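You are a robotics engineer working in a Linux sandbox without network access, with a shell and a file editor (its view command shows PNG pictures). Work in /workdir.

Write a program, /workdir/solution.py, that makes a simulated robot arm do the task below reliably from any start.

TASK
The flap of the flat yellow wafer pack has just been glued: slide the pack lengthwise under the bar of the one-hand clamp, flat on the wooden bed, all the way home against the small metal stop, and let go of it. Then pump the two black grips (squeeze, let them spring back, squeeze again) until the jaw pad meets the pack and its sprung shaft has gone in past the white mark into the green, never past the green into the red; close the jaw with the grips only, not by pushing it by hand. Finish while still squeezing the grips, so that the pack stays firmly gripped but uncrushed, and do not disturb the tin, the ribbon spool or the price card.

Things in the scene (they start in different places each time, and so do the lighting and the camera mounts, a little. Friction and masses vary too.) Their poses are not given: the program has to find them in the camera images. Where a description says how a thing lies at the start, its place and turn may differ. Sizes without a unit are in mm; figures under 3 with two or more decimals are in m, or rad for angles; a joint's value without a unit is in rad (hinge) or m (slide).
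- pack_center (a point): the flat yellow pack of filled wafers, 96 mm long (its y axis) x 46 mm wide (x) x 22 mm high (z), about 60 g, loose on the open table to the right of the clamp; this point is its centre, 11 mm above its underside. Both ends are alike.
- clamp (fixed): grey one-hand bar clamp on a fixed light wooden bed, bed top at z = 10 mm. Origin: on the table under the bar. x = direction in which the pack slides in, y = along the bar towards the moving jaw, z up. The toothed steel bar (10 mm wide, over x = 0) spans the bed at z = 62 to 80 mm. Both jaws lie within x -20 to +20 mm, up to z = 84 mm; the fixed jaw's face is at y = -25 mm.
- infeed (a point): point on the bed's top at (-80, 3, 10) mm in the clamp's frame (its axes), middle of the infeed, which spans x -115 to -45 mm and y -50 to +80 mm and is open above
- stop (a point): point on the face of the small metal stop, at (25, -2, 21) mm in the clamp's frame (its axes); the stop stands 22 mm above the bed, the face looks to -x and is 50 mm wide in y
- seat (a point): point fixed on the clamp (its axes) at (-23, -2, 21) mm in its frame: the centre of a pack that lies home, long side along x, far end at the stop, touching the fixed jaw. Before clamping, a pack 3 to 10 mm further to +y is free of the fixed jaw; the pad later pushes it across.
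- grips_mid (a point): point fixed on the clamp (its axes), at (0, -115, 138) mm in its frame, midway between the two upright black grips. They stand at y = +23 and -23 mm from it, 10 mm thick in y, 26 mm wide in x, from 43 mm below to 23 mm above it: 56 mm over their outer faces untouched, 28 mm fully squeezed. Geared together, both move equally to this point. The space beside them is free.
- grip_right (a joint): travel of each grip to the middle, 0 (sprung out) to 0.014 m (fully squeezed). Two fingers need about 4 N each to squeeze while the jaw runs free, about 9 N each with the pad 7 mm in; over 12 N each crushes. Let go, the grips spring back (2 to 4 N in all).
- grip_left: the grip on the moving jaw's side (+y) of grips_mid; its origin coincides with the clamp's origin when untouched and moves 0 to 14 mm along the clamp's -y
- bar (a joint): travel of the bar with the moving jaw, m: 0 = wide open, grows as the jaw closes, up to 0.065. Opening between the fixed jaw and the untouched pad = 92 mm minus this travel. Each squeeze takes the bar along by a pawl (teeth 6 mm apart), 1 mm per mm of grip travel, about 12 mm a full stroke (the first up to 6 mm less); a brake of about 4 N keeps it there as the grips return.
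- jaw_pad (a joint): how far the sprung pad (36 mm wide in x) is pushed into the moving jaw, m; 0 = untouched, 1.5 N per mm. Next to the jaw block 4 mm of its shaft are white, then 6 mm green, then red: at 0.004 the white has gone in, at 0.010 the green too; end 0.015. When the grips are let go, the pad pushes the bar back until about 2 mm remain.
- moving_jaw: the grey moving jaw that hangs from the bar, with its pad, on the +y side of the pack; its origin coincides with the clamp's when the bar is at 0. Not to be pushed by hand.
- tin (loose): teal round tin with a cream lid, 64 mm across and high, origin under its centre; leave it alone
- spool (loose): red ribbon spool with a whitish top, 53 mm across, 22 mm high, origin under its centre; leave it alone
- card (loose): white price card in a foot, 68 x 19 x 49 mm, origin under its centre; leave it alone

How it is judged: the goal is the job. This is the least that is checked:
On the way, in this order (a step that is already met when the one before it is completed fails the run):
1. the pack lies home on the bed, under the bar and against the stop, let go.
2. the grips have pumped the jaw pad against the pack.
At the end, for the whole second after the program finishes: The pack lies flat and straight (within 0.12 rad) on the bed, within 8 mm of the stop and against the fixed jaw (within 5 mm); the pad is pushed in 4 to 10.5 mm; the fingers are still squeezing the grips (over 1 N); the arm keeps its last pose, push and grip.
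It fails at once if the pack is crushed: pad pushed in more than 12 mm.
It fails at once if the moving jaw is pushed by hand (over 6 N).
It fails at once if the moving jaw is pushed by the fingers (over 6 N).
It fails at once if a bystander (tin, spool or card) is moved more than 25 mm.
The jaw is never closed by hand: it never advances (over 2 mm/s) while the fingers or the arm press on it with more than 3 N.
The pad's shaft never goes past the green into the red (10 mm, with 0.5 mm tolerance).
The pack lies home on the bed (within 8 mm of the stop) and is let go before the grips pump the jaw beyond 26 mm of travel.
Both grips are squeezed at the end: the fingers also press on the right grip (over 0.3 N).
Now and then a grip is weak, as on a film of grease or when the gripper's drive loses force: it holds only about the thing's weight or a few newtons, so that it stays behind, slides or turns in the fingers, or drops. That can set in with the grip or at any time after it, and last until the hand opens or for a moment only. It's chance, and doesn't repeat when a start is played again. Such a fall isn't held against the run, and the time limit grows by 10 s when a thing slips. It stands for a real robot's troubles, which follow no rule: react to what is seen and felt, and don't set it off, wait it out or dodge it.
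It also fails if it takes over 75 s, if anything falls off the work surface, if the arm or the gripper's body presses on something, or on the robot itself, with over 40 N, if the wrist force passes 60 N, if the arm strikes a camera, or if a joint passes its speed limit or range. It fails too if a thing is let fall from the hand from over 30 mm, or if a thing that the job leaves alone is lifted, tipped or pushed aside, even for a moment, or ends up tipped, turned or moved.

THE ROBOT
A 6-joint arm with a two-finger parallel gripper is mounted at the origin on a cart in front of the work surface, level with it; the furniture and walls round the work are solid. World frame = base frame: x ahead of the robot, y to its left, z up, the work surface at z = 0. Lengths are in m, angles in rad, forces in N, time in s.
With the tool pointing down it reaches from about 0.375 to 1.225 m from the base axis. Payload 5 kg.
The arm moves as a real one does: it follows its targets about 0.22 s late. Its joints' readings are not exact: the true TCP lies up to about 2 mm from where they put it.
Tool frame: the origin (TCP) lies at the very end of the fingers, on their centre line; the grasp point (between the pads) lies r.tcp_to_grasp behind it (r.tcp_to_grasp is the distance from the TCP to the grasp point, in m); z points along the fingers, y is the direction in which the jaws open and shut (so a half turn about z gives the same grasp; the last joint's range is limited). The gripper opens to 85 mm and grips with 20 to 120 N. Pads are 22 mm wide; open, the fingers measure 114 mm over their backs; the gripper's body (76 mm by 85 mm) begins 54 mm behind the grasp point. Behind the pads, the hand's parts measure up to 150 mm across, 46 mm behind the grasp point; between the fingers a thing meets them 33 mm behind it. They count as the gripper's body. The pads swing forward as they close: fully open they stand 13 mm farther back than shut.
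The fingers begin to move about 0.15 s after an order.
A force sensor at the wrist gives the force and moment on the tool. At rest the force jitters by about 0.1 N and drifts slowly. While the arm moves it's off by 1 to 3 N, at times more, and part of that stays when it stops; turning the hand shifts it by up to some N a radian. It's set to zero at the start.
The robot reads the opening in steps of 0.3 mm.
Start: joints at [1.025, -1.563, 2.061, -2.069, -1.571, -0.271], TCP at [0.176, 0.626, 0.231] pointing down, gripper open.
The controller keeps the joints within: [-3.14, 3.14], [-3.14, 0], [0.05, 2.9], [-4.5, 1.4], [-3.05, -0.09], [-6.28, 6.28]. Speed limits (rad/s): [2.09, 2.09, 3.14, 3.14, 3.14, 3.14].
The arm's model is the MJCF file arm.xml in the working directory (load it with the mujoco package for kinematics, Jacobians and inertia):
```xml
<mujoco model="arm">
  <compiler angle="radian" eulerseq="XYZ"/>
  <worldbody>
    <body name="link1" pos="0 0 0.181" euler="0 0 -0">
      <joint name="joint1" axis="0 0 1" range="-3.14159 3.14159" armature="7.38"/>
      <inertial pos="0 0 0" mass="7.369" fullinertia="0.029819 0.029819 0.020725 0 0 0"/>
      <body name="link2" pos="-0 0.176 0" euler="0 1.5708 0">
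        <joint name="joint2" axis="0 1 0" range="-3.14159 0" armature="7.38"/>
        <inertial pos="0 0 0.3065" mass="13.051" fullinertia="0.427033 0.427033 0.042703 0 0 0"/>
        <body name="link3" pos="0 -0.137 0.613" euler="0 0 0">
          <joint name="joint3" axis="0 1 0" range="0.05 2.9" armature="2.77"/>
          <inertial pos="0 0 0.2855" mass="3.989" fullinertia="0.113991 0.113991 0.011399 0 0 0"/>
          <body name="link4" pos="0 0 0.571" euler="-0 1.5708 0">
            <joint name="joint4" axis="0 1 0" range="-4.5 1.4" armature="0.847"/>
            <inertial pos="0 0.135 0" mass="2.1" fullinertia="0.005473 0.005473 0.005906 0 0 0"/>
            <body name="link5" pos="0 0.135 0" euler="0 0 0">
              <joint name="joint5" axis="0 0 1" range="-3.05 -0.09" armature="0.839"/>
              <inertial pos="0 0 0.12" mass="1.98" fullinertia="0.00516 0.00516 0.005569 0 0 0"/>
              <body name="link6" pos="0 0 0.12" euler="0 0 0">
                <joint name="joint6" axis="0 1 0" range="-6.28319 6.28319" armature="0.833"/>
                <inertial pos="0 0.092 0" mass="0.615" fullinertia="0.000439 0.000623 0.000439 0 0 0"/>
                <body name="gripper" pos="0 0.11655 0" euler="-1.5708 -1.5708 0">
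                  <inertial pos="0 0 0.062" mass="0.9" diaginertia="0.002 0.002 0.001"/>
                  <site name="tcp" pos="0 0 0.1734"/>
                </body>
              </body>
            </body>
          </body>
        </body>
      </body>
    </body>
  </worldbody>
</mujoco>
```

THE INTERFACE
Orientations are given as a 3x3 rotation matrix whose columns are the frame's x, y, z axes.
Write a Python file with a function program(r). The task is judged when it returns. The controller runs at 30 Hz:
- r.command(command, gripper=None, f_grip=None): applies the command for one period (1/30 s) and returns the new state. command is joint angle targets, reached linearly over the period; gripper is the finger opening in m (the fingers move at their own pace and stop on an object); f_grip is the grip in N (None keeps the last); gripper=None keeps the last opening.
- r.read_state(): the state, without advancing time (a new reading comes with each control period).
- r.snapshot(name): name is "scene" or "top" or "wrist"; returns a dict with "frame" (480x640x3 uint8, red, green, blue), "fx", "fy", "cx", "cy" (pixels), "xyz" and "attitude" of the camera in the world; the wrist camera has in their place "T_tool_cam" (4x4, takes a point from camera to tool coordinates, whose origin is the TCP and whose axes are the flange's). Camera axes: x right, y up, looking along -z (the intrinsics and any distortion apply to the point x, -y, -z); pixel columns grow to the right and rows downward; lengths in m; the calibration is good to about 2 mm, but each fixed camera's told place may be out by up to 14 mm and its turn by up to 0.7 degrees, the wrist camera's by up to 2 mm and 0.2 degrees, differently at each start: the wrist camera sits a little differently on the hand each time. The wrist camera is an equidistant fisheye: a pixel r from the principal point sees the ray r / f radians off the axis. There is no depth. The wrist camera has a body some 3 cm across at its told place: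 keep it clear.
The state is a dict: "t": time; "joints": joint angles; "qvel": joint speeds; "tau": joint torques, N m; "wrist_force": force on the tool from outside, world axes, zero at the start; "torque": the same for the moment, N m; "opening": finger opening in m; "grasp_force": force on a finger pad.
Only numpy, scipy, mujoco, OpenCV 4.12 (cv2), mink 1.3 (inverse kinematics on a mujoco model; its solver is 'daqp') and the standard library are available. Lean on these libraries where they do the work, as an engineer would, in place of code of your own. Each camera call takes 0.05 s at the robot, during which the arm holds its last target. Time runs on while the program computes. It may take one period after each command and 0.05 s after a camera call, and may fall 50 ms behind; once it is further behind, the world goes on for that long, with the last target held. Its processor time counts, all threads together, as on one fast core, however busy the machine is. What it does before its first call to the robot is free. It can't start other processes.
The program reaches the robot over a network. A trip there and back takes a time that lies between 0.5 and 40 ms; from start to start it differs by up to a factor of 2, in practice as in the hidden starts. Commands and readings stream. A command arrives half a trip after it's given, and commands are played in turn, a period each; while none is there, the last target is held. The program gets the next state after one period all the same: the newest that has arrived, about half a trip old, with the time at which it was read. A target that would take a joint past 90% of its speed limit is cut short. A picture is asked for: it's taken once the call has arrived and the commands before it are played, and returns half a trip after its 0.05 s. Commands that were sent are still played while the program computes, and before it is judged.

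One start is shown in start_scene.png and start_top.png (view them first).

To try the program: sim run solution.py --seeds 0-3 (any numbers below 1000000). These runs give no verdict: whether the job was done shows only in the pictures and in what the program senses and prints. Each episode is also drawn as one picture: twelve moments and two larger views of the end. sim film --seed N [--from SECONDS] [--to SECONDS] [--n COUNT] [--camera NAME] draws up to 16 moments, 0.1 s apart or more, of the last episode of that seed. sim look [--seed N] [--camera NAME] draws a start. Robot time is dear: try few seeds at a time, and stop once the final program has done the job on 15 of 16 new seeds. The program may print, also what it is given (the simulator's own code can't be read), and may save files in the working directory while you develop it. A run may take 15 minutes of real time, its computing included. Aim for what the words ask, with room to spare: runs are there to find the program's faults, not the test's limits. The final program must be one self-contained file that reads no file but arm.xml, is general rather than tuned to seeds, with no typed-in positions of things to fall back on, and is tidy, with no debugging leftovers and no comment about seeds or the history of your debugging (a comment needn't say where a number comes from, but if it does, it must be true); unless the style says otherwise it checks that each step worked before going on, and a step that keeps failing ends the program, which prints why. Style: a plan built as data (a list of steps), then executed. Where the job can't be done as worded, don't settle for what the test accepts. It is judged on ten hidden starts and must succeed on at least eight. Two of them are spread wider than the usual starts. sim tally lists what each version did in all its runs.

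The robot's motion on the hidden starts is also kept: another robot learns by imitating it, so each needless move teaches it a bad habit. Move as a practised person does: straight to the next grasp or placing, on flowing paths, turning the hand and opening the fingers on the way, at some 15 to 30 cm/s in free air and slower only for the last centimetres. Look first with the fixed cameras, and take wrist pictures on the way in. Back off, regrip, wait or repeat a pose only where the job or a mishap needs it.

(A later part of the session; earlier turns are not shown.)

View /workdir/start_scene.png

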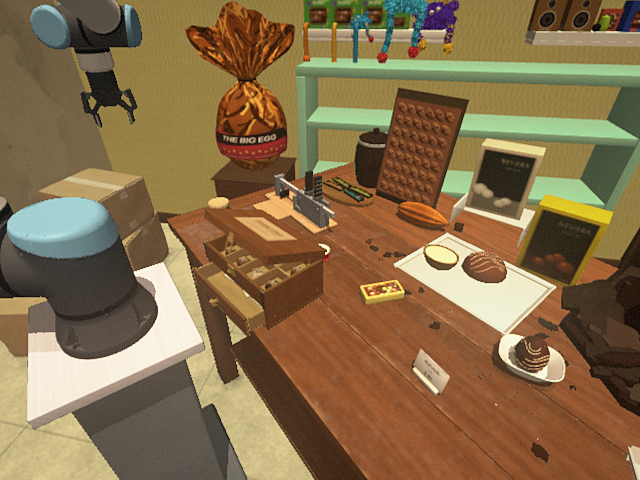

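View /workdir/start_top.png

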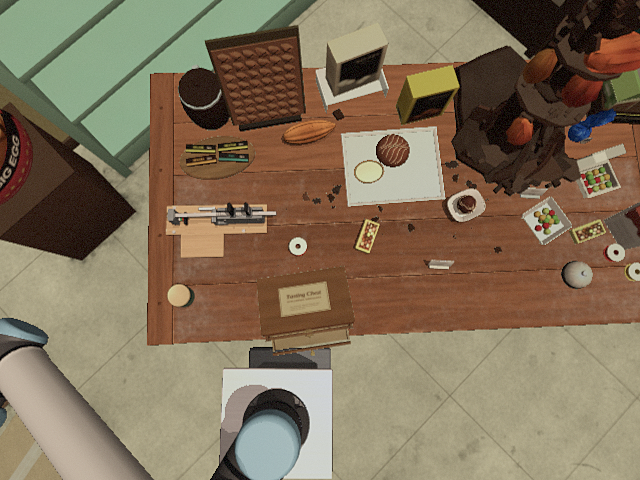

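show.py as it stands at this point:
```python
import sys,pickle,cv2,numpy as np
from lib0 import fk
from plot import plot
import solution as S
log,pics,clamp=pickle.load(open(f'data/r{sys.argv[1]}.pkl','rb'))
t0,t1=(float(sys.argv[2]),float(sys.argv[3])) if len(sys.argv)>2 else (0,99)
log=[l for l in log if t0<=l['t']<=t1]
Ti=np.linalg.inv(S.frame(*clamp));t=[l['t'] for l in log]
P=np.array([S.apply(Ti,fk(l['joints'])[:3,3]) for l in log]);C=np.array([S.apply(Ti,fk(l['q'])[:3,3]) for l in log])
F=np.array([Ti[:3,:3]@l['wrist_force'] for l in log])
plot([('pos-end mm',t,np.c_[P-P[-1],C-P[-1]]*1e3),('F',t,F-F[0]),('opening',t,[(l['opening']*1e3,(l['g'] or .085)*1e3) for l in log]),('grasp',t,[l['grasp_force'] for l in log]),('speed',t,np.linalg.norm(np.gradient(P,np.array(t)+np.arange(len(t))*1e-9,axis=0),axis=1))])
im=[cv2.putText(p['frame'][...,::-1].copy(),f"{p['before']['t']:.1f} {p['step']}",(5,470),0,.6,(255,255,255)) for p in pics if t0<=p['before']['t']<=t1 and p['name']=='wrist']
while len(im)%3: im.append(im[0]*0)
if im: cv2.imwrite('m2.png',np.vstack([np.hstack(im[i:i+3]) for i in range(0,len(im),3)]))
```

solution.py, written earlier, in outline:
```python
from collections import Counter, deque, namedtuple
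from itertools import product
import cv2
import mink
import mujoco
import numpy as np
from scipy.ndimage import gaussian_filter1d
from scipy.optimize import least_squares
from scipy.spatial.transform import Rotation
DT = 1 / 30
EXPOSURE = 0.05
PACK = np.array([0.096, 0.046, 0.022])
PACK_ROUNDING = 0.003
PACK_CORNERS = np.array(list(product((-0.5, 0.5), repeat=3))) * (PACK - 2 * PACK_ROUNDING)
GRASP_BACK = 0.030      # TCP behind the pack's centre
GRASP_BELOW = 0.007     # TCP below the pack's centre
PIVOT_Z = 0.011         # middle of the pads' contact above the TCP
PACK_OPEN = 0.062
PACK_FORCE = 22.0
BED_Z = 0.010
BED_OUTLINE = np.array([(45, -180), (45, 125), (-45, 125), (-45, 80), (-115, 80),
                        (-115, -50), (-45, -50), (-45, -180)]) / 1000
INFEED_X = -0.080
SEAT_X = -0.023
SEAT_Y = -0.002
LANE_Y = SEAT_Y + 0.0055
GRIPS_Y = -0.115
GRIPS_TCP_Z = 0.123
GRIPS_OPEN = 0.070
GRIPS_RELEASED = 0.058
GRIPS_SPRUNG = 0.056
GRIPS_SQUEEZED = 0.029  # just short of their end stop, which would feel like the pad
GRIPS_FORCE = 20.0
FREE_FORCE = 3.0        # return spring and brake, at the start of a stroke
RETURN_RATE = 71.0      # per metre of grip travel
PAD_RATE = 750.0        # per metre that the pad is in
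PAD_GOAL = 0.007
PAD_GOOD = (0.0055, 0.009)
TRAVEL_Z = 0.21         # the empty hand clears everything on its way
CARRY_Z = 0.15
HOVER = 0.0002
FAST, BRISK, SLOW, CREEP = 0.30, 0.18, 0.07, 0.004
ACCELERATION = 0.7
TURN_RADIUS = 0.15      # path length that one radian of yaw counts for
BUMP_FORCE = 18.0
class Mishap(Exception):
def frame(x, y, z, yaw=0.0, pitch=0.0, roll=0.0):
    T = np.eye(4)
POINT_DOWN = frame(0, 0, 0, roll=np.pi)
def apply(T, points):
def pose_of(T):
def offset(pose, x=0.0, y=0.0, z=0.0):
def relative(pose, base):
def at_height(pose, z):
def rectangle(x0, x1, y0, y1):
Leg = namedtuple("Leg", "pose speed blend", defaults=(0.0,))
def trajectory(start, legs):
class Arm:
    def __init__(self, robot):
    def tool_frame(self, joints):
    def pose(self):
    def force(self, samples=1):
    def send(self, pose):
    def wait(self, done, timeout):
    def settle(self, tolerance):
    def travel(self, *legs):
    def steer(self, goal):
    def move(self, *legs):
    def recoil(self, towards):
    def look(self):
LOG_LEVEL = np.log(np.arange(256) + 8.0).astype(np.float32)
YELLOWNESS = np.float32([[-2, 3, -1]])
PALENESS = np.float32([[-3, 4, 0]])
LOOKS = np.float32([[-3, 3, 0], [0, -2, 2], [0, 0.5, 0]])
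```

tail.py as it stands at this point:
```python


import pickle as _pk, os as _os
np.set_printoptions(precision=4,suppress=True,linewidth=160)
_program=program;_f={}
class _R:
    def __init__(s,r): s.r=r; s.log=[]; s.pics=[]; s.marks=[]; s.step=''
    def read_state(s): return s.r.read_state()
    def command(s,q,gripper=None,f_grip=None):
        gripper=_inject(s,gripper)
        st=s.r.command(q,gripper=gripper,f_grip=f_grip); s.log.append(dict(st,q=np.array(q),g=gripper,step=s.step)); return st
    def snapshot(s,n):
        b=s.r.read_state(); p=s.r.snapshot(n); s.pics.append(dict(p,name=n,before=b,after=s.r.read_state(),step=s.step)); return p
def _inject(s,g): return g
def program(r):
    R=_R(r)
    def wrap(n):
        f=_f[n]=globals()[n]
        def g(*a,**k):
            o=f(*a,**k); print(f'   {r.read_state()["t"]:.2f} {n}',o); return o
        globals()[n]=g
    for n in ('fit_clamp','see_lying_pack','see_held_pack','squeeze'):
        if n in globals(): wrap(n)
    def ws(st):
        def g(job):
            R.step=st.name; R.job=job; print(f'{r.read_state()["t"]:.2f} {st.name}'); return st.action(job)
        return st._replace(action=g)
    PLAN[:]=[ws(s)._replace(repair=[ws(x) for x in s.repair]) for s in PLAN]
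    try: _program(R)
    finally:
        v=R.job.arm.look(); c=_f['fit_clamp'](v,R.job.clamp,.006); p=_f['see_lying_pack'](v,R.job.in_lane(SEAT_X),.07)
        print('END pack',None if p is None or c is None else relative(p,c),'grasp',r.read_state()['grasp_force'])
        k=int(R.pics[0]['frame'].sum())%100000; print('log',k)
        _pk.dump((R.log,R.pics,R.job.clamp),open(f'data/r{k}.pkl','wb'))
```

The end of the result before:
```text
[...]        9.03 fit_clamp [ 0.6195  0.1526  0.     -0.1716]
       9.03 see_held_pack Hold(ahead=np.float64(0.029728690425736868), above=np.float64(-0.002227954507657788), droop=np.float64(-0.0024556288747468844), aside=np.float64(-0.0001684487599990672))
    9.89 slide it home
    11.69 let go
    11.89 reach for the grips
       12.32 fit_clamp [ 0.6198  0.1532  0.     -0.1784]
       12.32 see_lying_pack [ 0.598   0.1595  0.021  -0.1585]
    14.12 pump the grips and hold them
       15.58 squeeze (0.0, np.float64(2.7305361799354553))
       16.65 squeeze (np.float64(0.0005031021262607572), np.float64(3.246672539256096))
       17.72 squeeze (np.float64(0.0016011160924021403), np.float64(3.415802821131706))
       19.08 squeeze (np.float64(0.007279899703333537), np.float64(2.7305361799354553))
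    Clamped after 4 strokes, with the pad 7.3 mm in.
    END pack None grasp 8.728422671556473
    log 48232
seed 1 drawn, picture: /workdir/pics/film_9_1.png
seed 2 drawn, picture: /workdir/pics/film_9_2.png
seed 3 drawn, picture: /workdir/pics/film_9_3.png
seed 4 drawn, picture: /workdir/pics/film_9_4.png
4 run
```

```bash
cd /workdir; python show.py 18791 9.3 60; cat > ends.py <<'E'
import sys,pickle,cv2,numpy as np
im=[]
for k in sys.argv[1:]:
    log,pics,c=pickle.load(open(f'data/r{k}.pkl','rb'))
    im.append(cv2.putText(cv2.resize(pics[-1]['frame'][180:350,80:230,::-1],None,fx=3,fy=3,interpolation=cv2.INTER_CUBIC),k,(5,20),0,.7,(255,0,0),2))
while len(im)%4: im.append(im[0]*0)
cv2.imwrite('m3.png',np.vstack([np.hstack(im[i:i+4]) for i in range(0,len(im),4)]))
E
python ends.py 97523 18791 10277 48232
```

View /workdir/m1.png

View /workdir/m3.png

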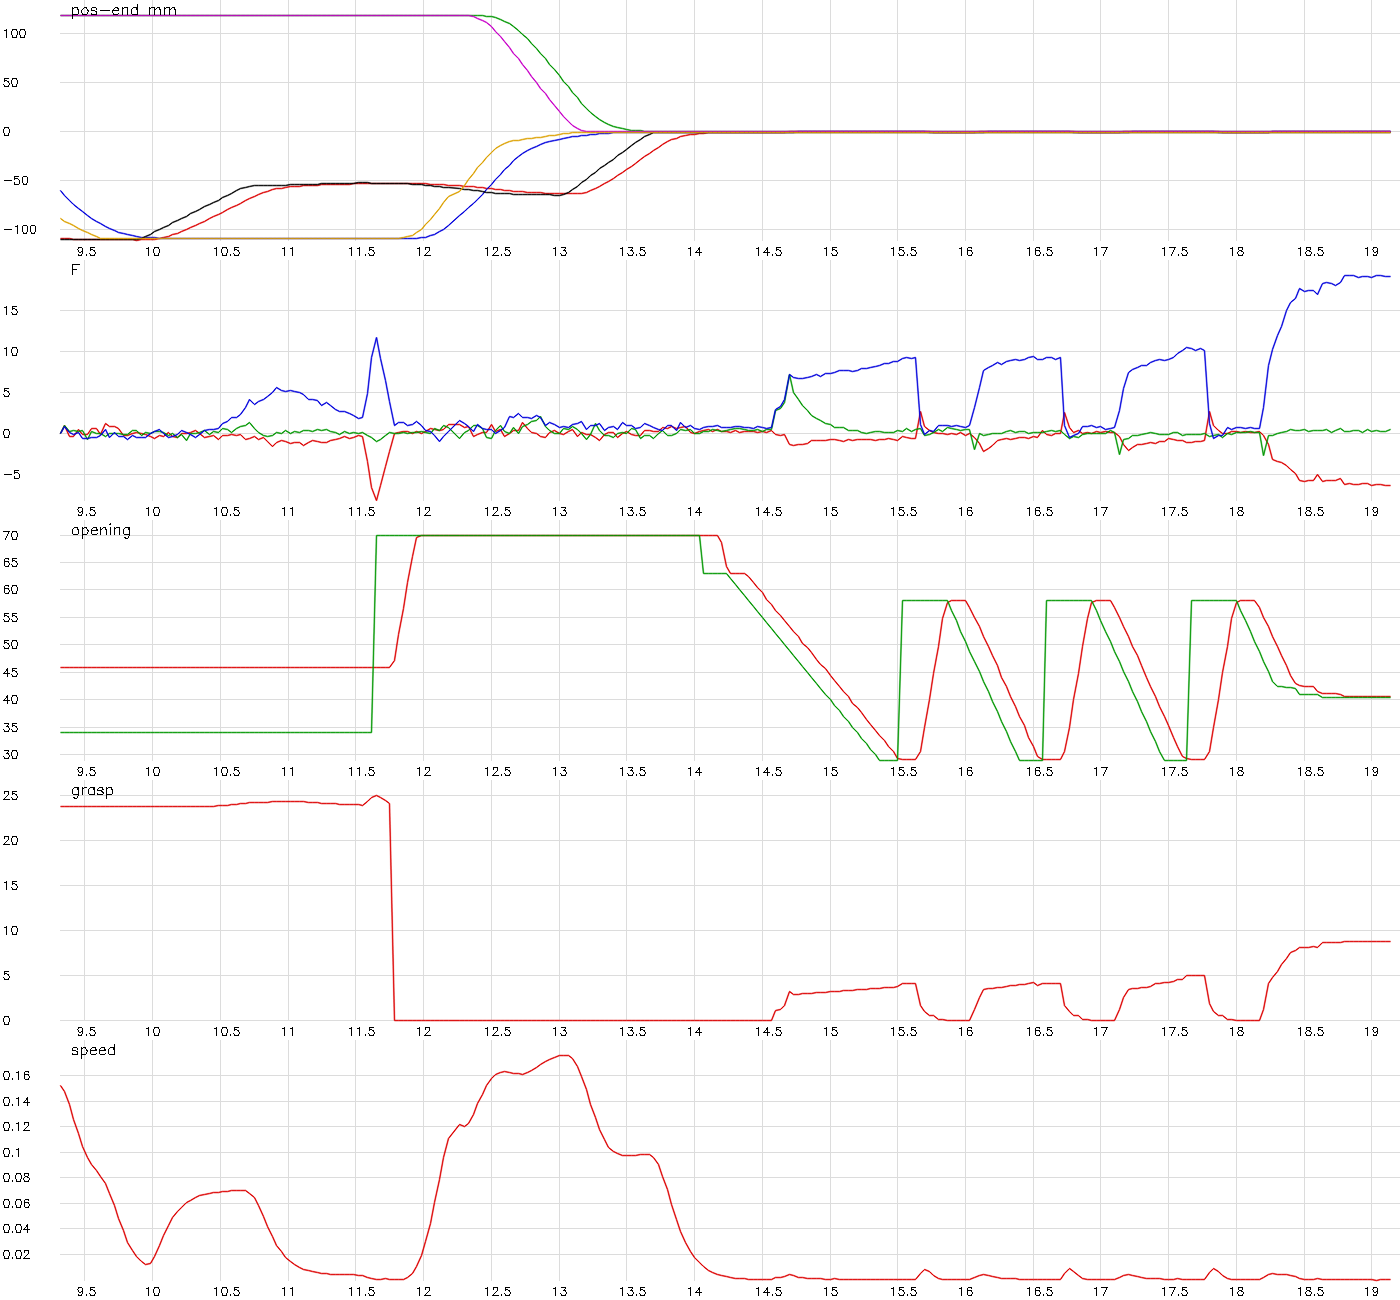

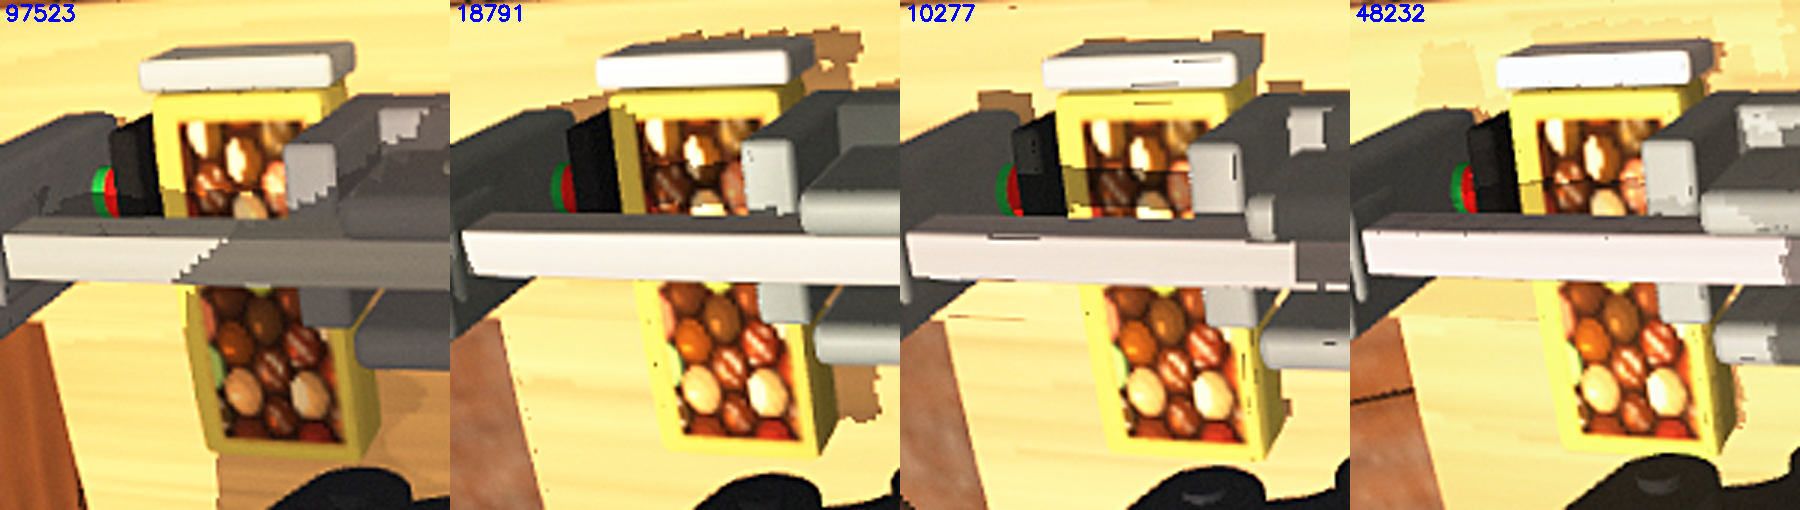

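```bash
cd /workdir; sed -i "s/:.2f} {n}',o)/:.2f} {n}',None if o is None else np.array(o))/" tail.py; cat solution.py tail.py > dev.py; sim run dev.py --seeds 20,24,44,45,57,11 > o.txt; grep -v "squeeze\|drawn" o.txt
```

```text
seed 20: ran (20.07 s, 0.38 s of it while the program computed)
  peaks (forces smoothed over 0.04 s; joint_speed as a share of its limit): {'wrist_N': 18.07, 'joint_speed': 0.41}
  printed:
    0.00 survey the table
       0.18 fit_clamp [0.5987 0.1925 0.     0.0157]
    0.43 reach for the pack
       3.86 see_lying_pack [ 0.4849 -0.2487  0.011  -0.2061]
       4.44 see_lying_pack [ 0.4839 -0.246   0.011  -0.2007]
    5.51 grasp the pack
    5.81 carry it to the infeed
       6.29 see_held_pack [ 0.0301  0.0001  0.008  -0.0003]
       8.18 fit_clamp [0.6028 0.2066 0.     0.0153]
       8.18 see_held_pack [ 0.0299 -0.0001  0.0045 -0.0004]
       8.57 fit_clamp [0.6029 0.2062 0.     0.0194]
       8.57 see_held_pack [ 0.03   -0.0002  0.0129 -0.0004]
    9.40 slide it home
    11.10 let go
    11.30 reach for the grips
       11.72 fit_clamp [0.6032 0.2055 0.     0.0142]
       11.72 see_lying_pack [0.5801 0.2093 0.021  0.024 ]
    13.52 pump the grips and hold them
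    Clamped after 4 strokes, with the pad 7.0 mm in.
    END pack [-0.0255 -0.0016  0.021  -0.0092] grasp 8.943543881177902
    log 494
seed 24: ran (23.42 s, 0.36 s of it while the program computed)
  peaks (forces smoothed over 0.04 s; joint_speed as a share of its limit): {'wrist_N': 16.68, 'joint_speed': 0.38}
  printed:
    0.00 survey the table
       0.17 fit_clamp [0.5556 0.2393 0.     0.0053]
    0.41 reach for the pack
       3.96 see_lying_pack [ 0.5697 -0.2969  0.011   0.43  ]
       4.55 see_lying_pack [ 0.5689 -0.2967  0.011   0.4251]
    5.62 grasp the pack
    5.92 carry it to the infeed
       6.40 see_held_pack [ 0.0296 -0.0015 -0.0104  0.0009]
       8.62 fit_clamp [0.5701 0.2257 0.     0.0072]
       8.62 see_held_pack [ 0.0297 -0.0015 -0.0053  0.0009]
       9.00 fit_clamp [0.5701 0.2257 0.     0.0072]
       9.00 see_held_pack [ 0.0298 -0.0012 -0.0152  0.001 ]
    9.83 slide it home
    11.53 let go
    11.73 reach for the grips
       12.16 fit_clamp [0.57   0.225  0.     0.0066]
       12.16 see_lying_pack None
    'reach for the grips' failed: the pack is not seen under the bar.
    12.16 find the pack again
       12.61 see_lying_pack [0.5474 0.229  0.021  0.003 ]
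    12.61 reach for the pack
    13.57 grasp the pack
    13.88 carry it to the infeed
    13.88 slide it home
    14.84 let go
    15.04 reach for the grips
       15.46 fit_clamp [0.5702 0.2247 0.     0.0055]
       15.46 see_lying_pack None
    'reach for the grips' failed: the pack is not seen under the bar.
    15.46 find the pack again
       15.94 see_lying_pack [0.5475 0.2294 0.021  0.0021]
    15.94 reach for the pack
    16.91 grasp the pack
    17.21 carry it to the infeed
    17.21 slide it home
    18.14 let go
    18.34 reach for the grips
       18.76 fit_clamp [0.5702 0.225  0.     0.0051]
       18.76 see_lying_pack None
    'reach for the grips' failed: the pack is not seen under the bar.
    18.76 find the pack again
       19.25 see_lying_pack [0.5475 0.2291 0.021  0.0023]
    19.25 reach for the pack
    20.22 grasp the pack
    20.52 carry it to the infeed
    20.52 slide it home
    21.45 let go
    21.65 reach for the grips
       22.07 fit_clamp [0.5702 0.2247 0.     0.0052]
       22.07 see_lying_pack None
    Giving up: 'reach for the grips' keeps failing: the pack is not seen under the bar.
    END pack [-0.0233  0.0047  0.021  -0.0044] grasp 0.0
    log 93406
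seed 44: ran (21.52 s, 0.37 s of it while the program computed)
  peaks (forces smoothed over 0.04 s; joint_speed as a share of its limit): {'wrist_N': 17.83, 'joint_speed': 0.38}
  printed:
    0.00 survey the table
       0.18 fit_clamp [0.6244 0.1593 0.     0.2089]
    0.42 reach for the pack
       4.14 see_lying_pack [ 0.5639 -0.3474  0.011  -0.0298]
       4.72 see_lying_pack [ 0.5621 -0.3406  0.011  -0.0287]
    5.83 grasp the pack
    6.12 carry it to the infeed
       6.61 see_held_pack [0.0302 0.0011 0.0098 0.0008]
       8.56 fit_clamp [0.6124 0.1637 0.     0.2118]
       8.56 see_held_pack [0.0303 0.0009 0.0077 0.0008]
       8.95 fit_clamp [0.6123 0.1609 0.     0.2147]
       8.95 see_held_pack [0.0303 0.0009 0.0072 0.0008]
    9.82 slide it home
    11.72 let go
    11.92 reach for the grips
       12.33 fit_clamp [0.6132 0.16   0.     0.2116]
       12.33 see_lying_pack [0.5899 0.1595 0.021  0.2058]
    14.13 pump the grips and hold them
    Clamped after 5 strokes, with the pad 7.2 mm in.
    END pack [-0.0247 -0.0005  0.021  -0.0142] grasp 8.682144284248352
    log 95991
seed 45: ran (20.73 s, 0.38 s of it while the program computed)
  peaks (forces smoothed over 0.04 s; joint_speed as a share of its limit): {'wrist_N': 17.59, 'joint_speed': 0.38}
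  printed:
    0.00 survey the table
       0.19 fit_clamp [0.573  0.2099 0.     0.1382]
    0.43 reach for the pack
       4.15 see_lying_pack [ 0.5527 -0.3248  0.011  -0.0488]
       4.74 see_lying_pack [ 0.5519 -0.3243  0.011  -0.0495]
    5.84 grasp the pack
    6.14 carry it to the infeed
       6.62 see_held_pack [ 0.0297 -0.0008  0.0037  0.0001]
       8.81 fit_clamp [0.5578 0.2217 0.     0.14  ]
       8.81 see_held_pack [ 0.0298 -0.0007  0.0038  0.0001]
       9.19 fit_clamp [0.5578 0.2217 0.     0.14  ]
       9.19 see_held_pack [ 0.0298 -0.0009  0.0112  0.0002]
    10.03 slide it home
    11.76 let go
    11.96 reach for the grips
       12.38 fit_clamp [0.5581 0.2214 0.     0.1386]
       12.38 see_lying_pack [0.5349 0.222  0.021  0.1417]
    14.18 pump the grips and hold them
    Clamped after 4 strokes, with the pad 7.1 mm in.
    END pack [-0.0244 -0.0009  0.021  -0.007 ] grasp 8.962909430265427
    log 68184
seed 57: ran (25.31 s, 0.38 s of it while the program computed)
  peaks (forces smoothed over 0.04 s; joint_speed as a share of its limit): {'wrist_N': 19.73, 'joint_speed': 0.38}
  printed:
    0.00 survey the table
       0.17 fit_clamp [ 0.6349  0.1944  0.     -0.0754]
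    0.43 reach for the pack
       3.75 see_lying_pack [ 0.5165 -0.2176  0.011   0.0353]
       4.34 see_lying_pack [ 0.5159 -0.2173  0.011   0.0374]
    5.41 grasp the pack
    5.71 carry it to the infeed
       6.19 see_held_pack [ 0.0295 -0.      0.069   0.    ]
    'carry it to the infeed' failed: the pack has slipped in the fingers.
    6.19 set the pack down
       6.51 see_held_pack [ 0.0295 -0.      0.072  -0.    ]
    7.54 find the pack again
       7.89 see_lying_pack [ 0.5157 -0.2175  0.011   0.0366]
    7.89 reach for the pack
    8.12 grasp the pack
    8.43 carry it to the infeed
       8.92 see_held_pack [ 0.0298 -0.      0.0721 -0.    ]
    'carry it to the infeed' failed: the pack has slipped in the fingers.
    8.92 set the pack down
       9.23 see_held_pack [ 0.0298  0.0001  0.0703 -0.    ]
    10.27 find the pack again
       10.62 see_lying_pack [ 0.5157 -0.2177  0.011   0.0352]
    10.62 reach for the pack
    10.85 grasp the pack
    11.15 carry it to the infeed
       11.63 see_held_pack [ 0.0301  0.001   0.0086 -0.    ]
       13.45 fit_clamp [ 0.6298  0.1989  0.     -0.0675]
       13.45 see_held_pack [0.0301 0.0008 0.0025 0.0001]
       13.84 fit_clamp [ 0.6298  0.1976  0.     -0.0661]
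       13.84 see_held_pack [0.0301 0.0008 0.0028 0.0001]
    14.68 slide it home
    16.34 let go
    16.54 reach for the grips
       16.96 fit_clamp [ 0.6294  0.1971  0.     -0.0682]
       16.96 see_lying_pack [ 0.607   0.2026  0.021  -0.0655]
    18.76 pump the grips and hold them
    Clamped after 4 strokes, with the pad 7.0 mm in.
    END pack [-0.0241 -0.0014  0.021  -0.0097] grasp 8.963427096605301
    log 9212
seed 11: ran (23.52 s, 0.4 s of it while the program computed)
  peaks (forces smoothed over 0.04 s; joint_speed as a share of its limit): {'wrist_N': 18.49, 'joint_speed': 0.44}
  printed:
    0.00 survey the table
       0.19 fit_clamp [ 0.5194  0.1807  0.     -0.205 ]
    0.45 reach for the pack
       4.00 see_lying_pack [ 0.4942 -0.3131  0.011   0.3039]
       4.59 see_lying_pack [ 0.4925 -0.3083  0.011   0.3001]
    5.66 grasp the pack
    5.96 carry it to the infeed
       6.44 see_held_pack [ 0.0297 -0.0009  0.0207 -0.0001]
       8.62 fit_clamp [ 0.5358  0.1844  0.     -0.2062]
       8.62 see_held_pack [ 0.0297 -0.0013  0.0145 -0.    ]
       8.97 fit_clamp [ 0.535   0.1828  0.     -0.1978]
       8.97 see_held_pack [ 0.0293 -0.0029  0.0804 -0.0005]
    'carry it to the infeed' failed: the pack has slipped in the fingers.
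    8.97 set the pack down
       9.33 see_held_pack [ 0.0293 -0.0029  0.0855 -0.0005]
    10.60 find the pack again
       10.95 see_lying_pack [ 0.4418  0.2052  0.021  -0.2007]
    10.95 reach for the pack
    11.32 grasp the pack
    11.62 carry it to the infeed
    11.62 slide it home
    13.58 let go
    13.78 reach for the grips
       14.20 fit_clamp [ 0.5354  0.1814  0.     -0.2045]
       14.20 see_lying_pack [ 0.5138  0.1903  0.021  -0.1935]
    16.00 pump the grips and hold them
    Clamped after 5 strokes, with the pad 7.3 mm in.
    END pack [-0.0255 -0.0019  0.021  -0.0146] grasp 8.78477543592453
    log 3336
6 run
```

```bash
cd /workdir; cat > t.py <<'E'
import pickle,cv2,numpy as np
import solution as S
out=[]
for k,i in (('93406',6),('93406',5),('97523',-1),('48232',-1)):
    log,pics,c=pickle.load(open(f'data/r{k}.pkl','rb'));p=pics[i]
    y=cv2.transform(cv2.blur(cv2.LUT(p['frame'],S.LOG_LEVEL),(3,3)),S.YELLOWNESS)
    y[-20:]=np.floor(np.linspace(0,12.79,640))/10
    out.append(np.hstack([p['frame'][...,::-1],cv2.applyColorMap(np.uint8(np.clip(y*200,0,255)),cv2.COLORMAP_TURBO)]))
cv2.imwrite('m3.png',np.vstack(out))
E
python t.py; python show.py 9212 4.5 13
```

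View /workdir/m3.png

View /workdir/m1.png

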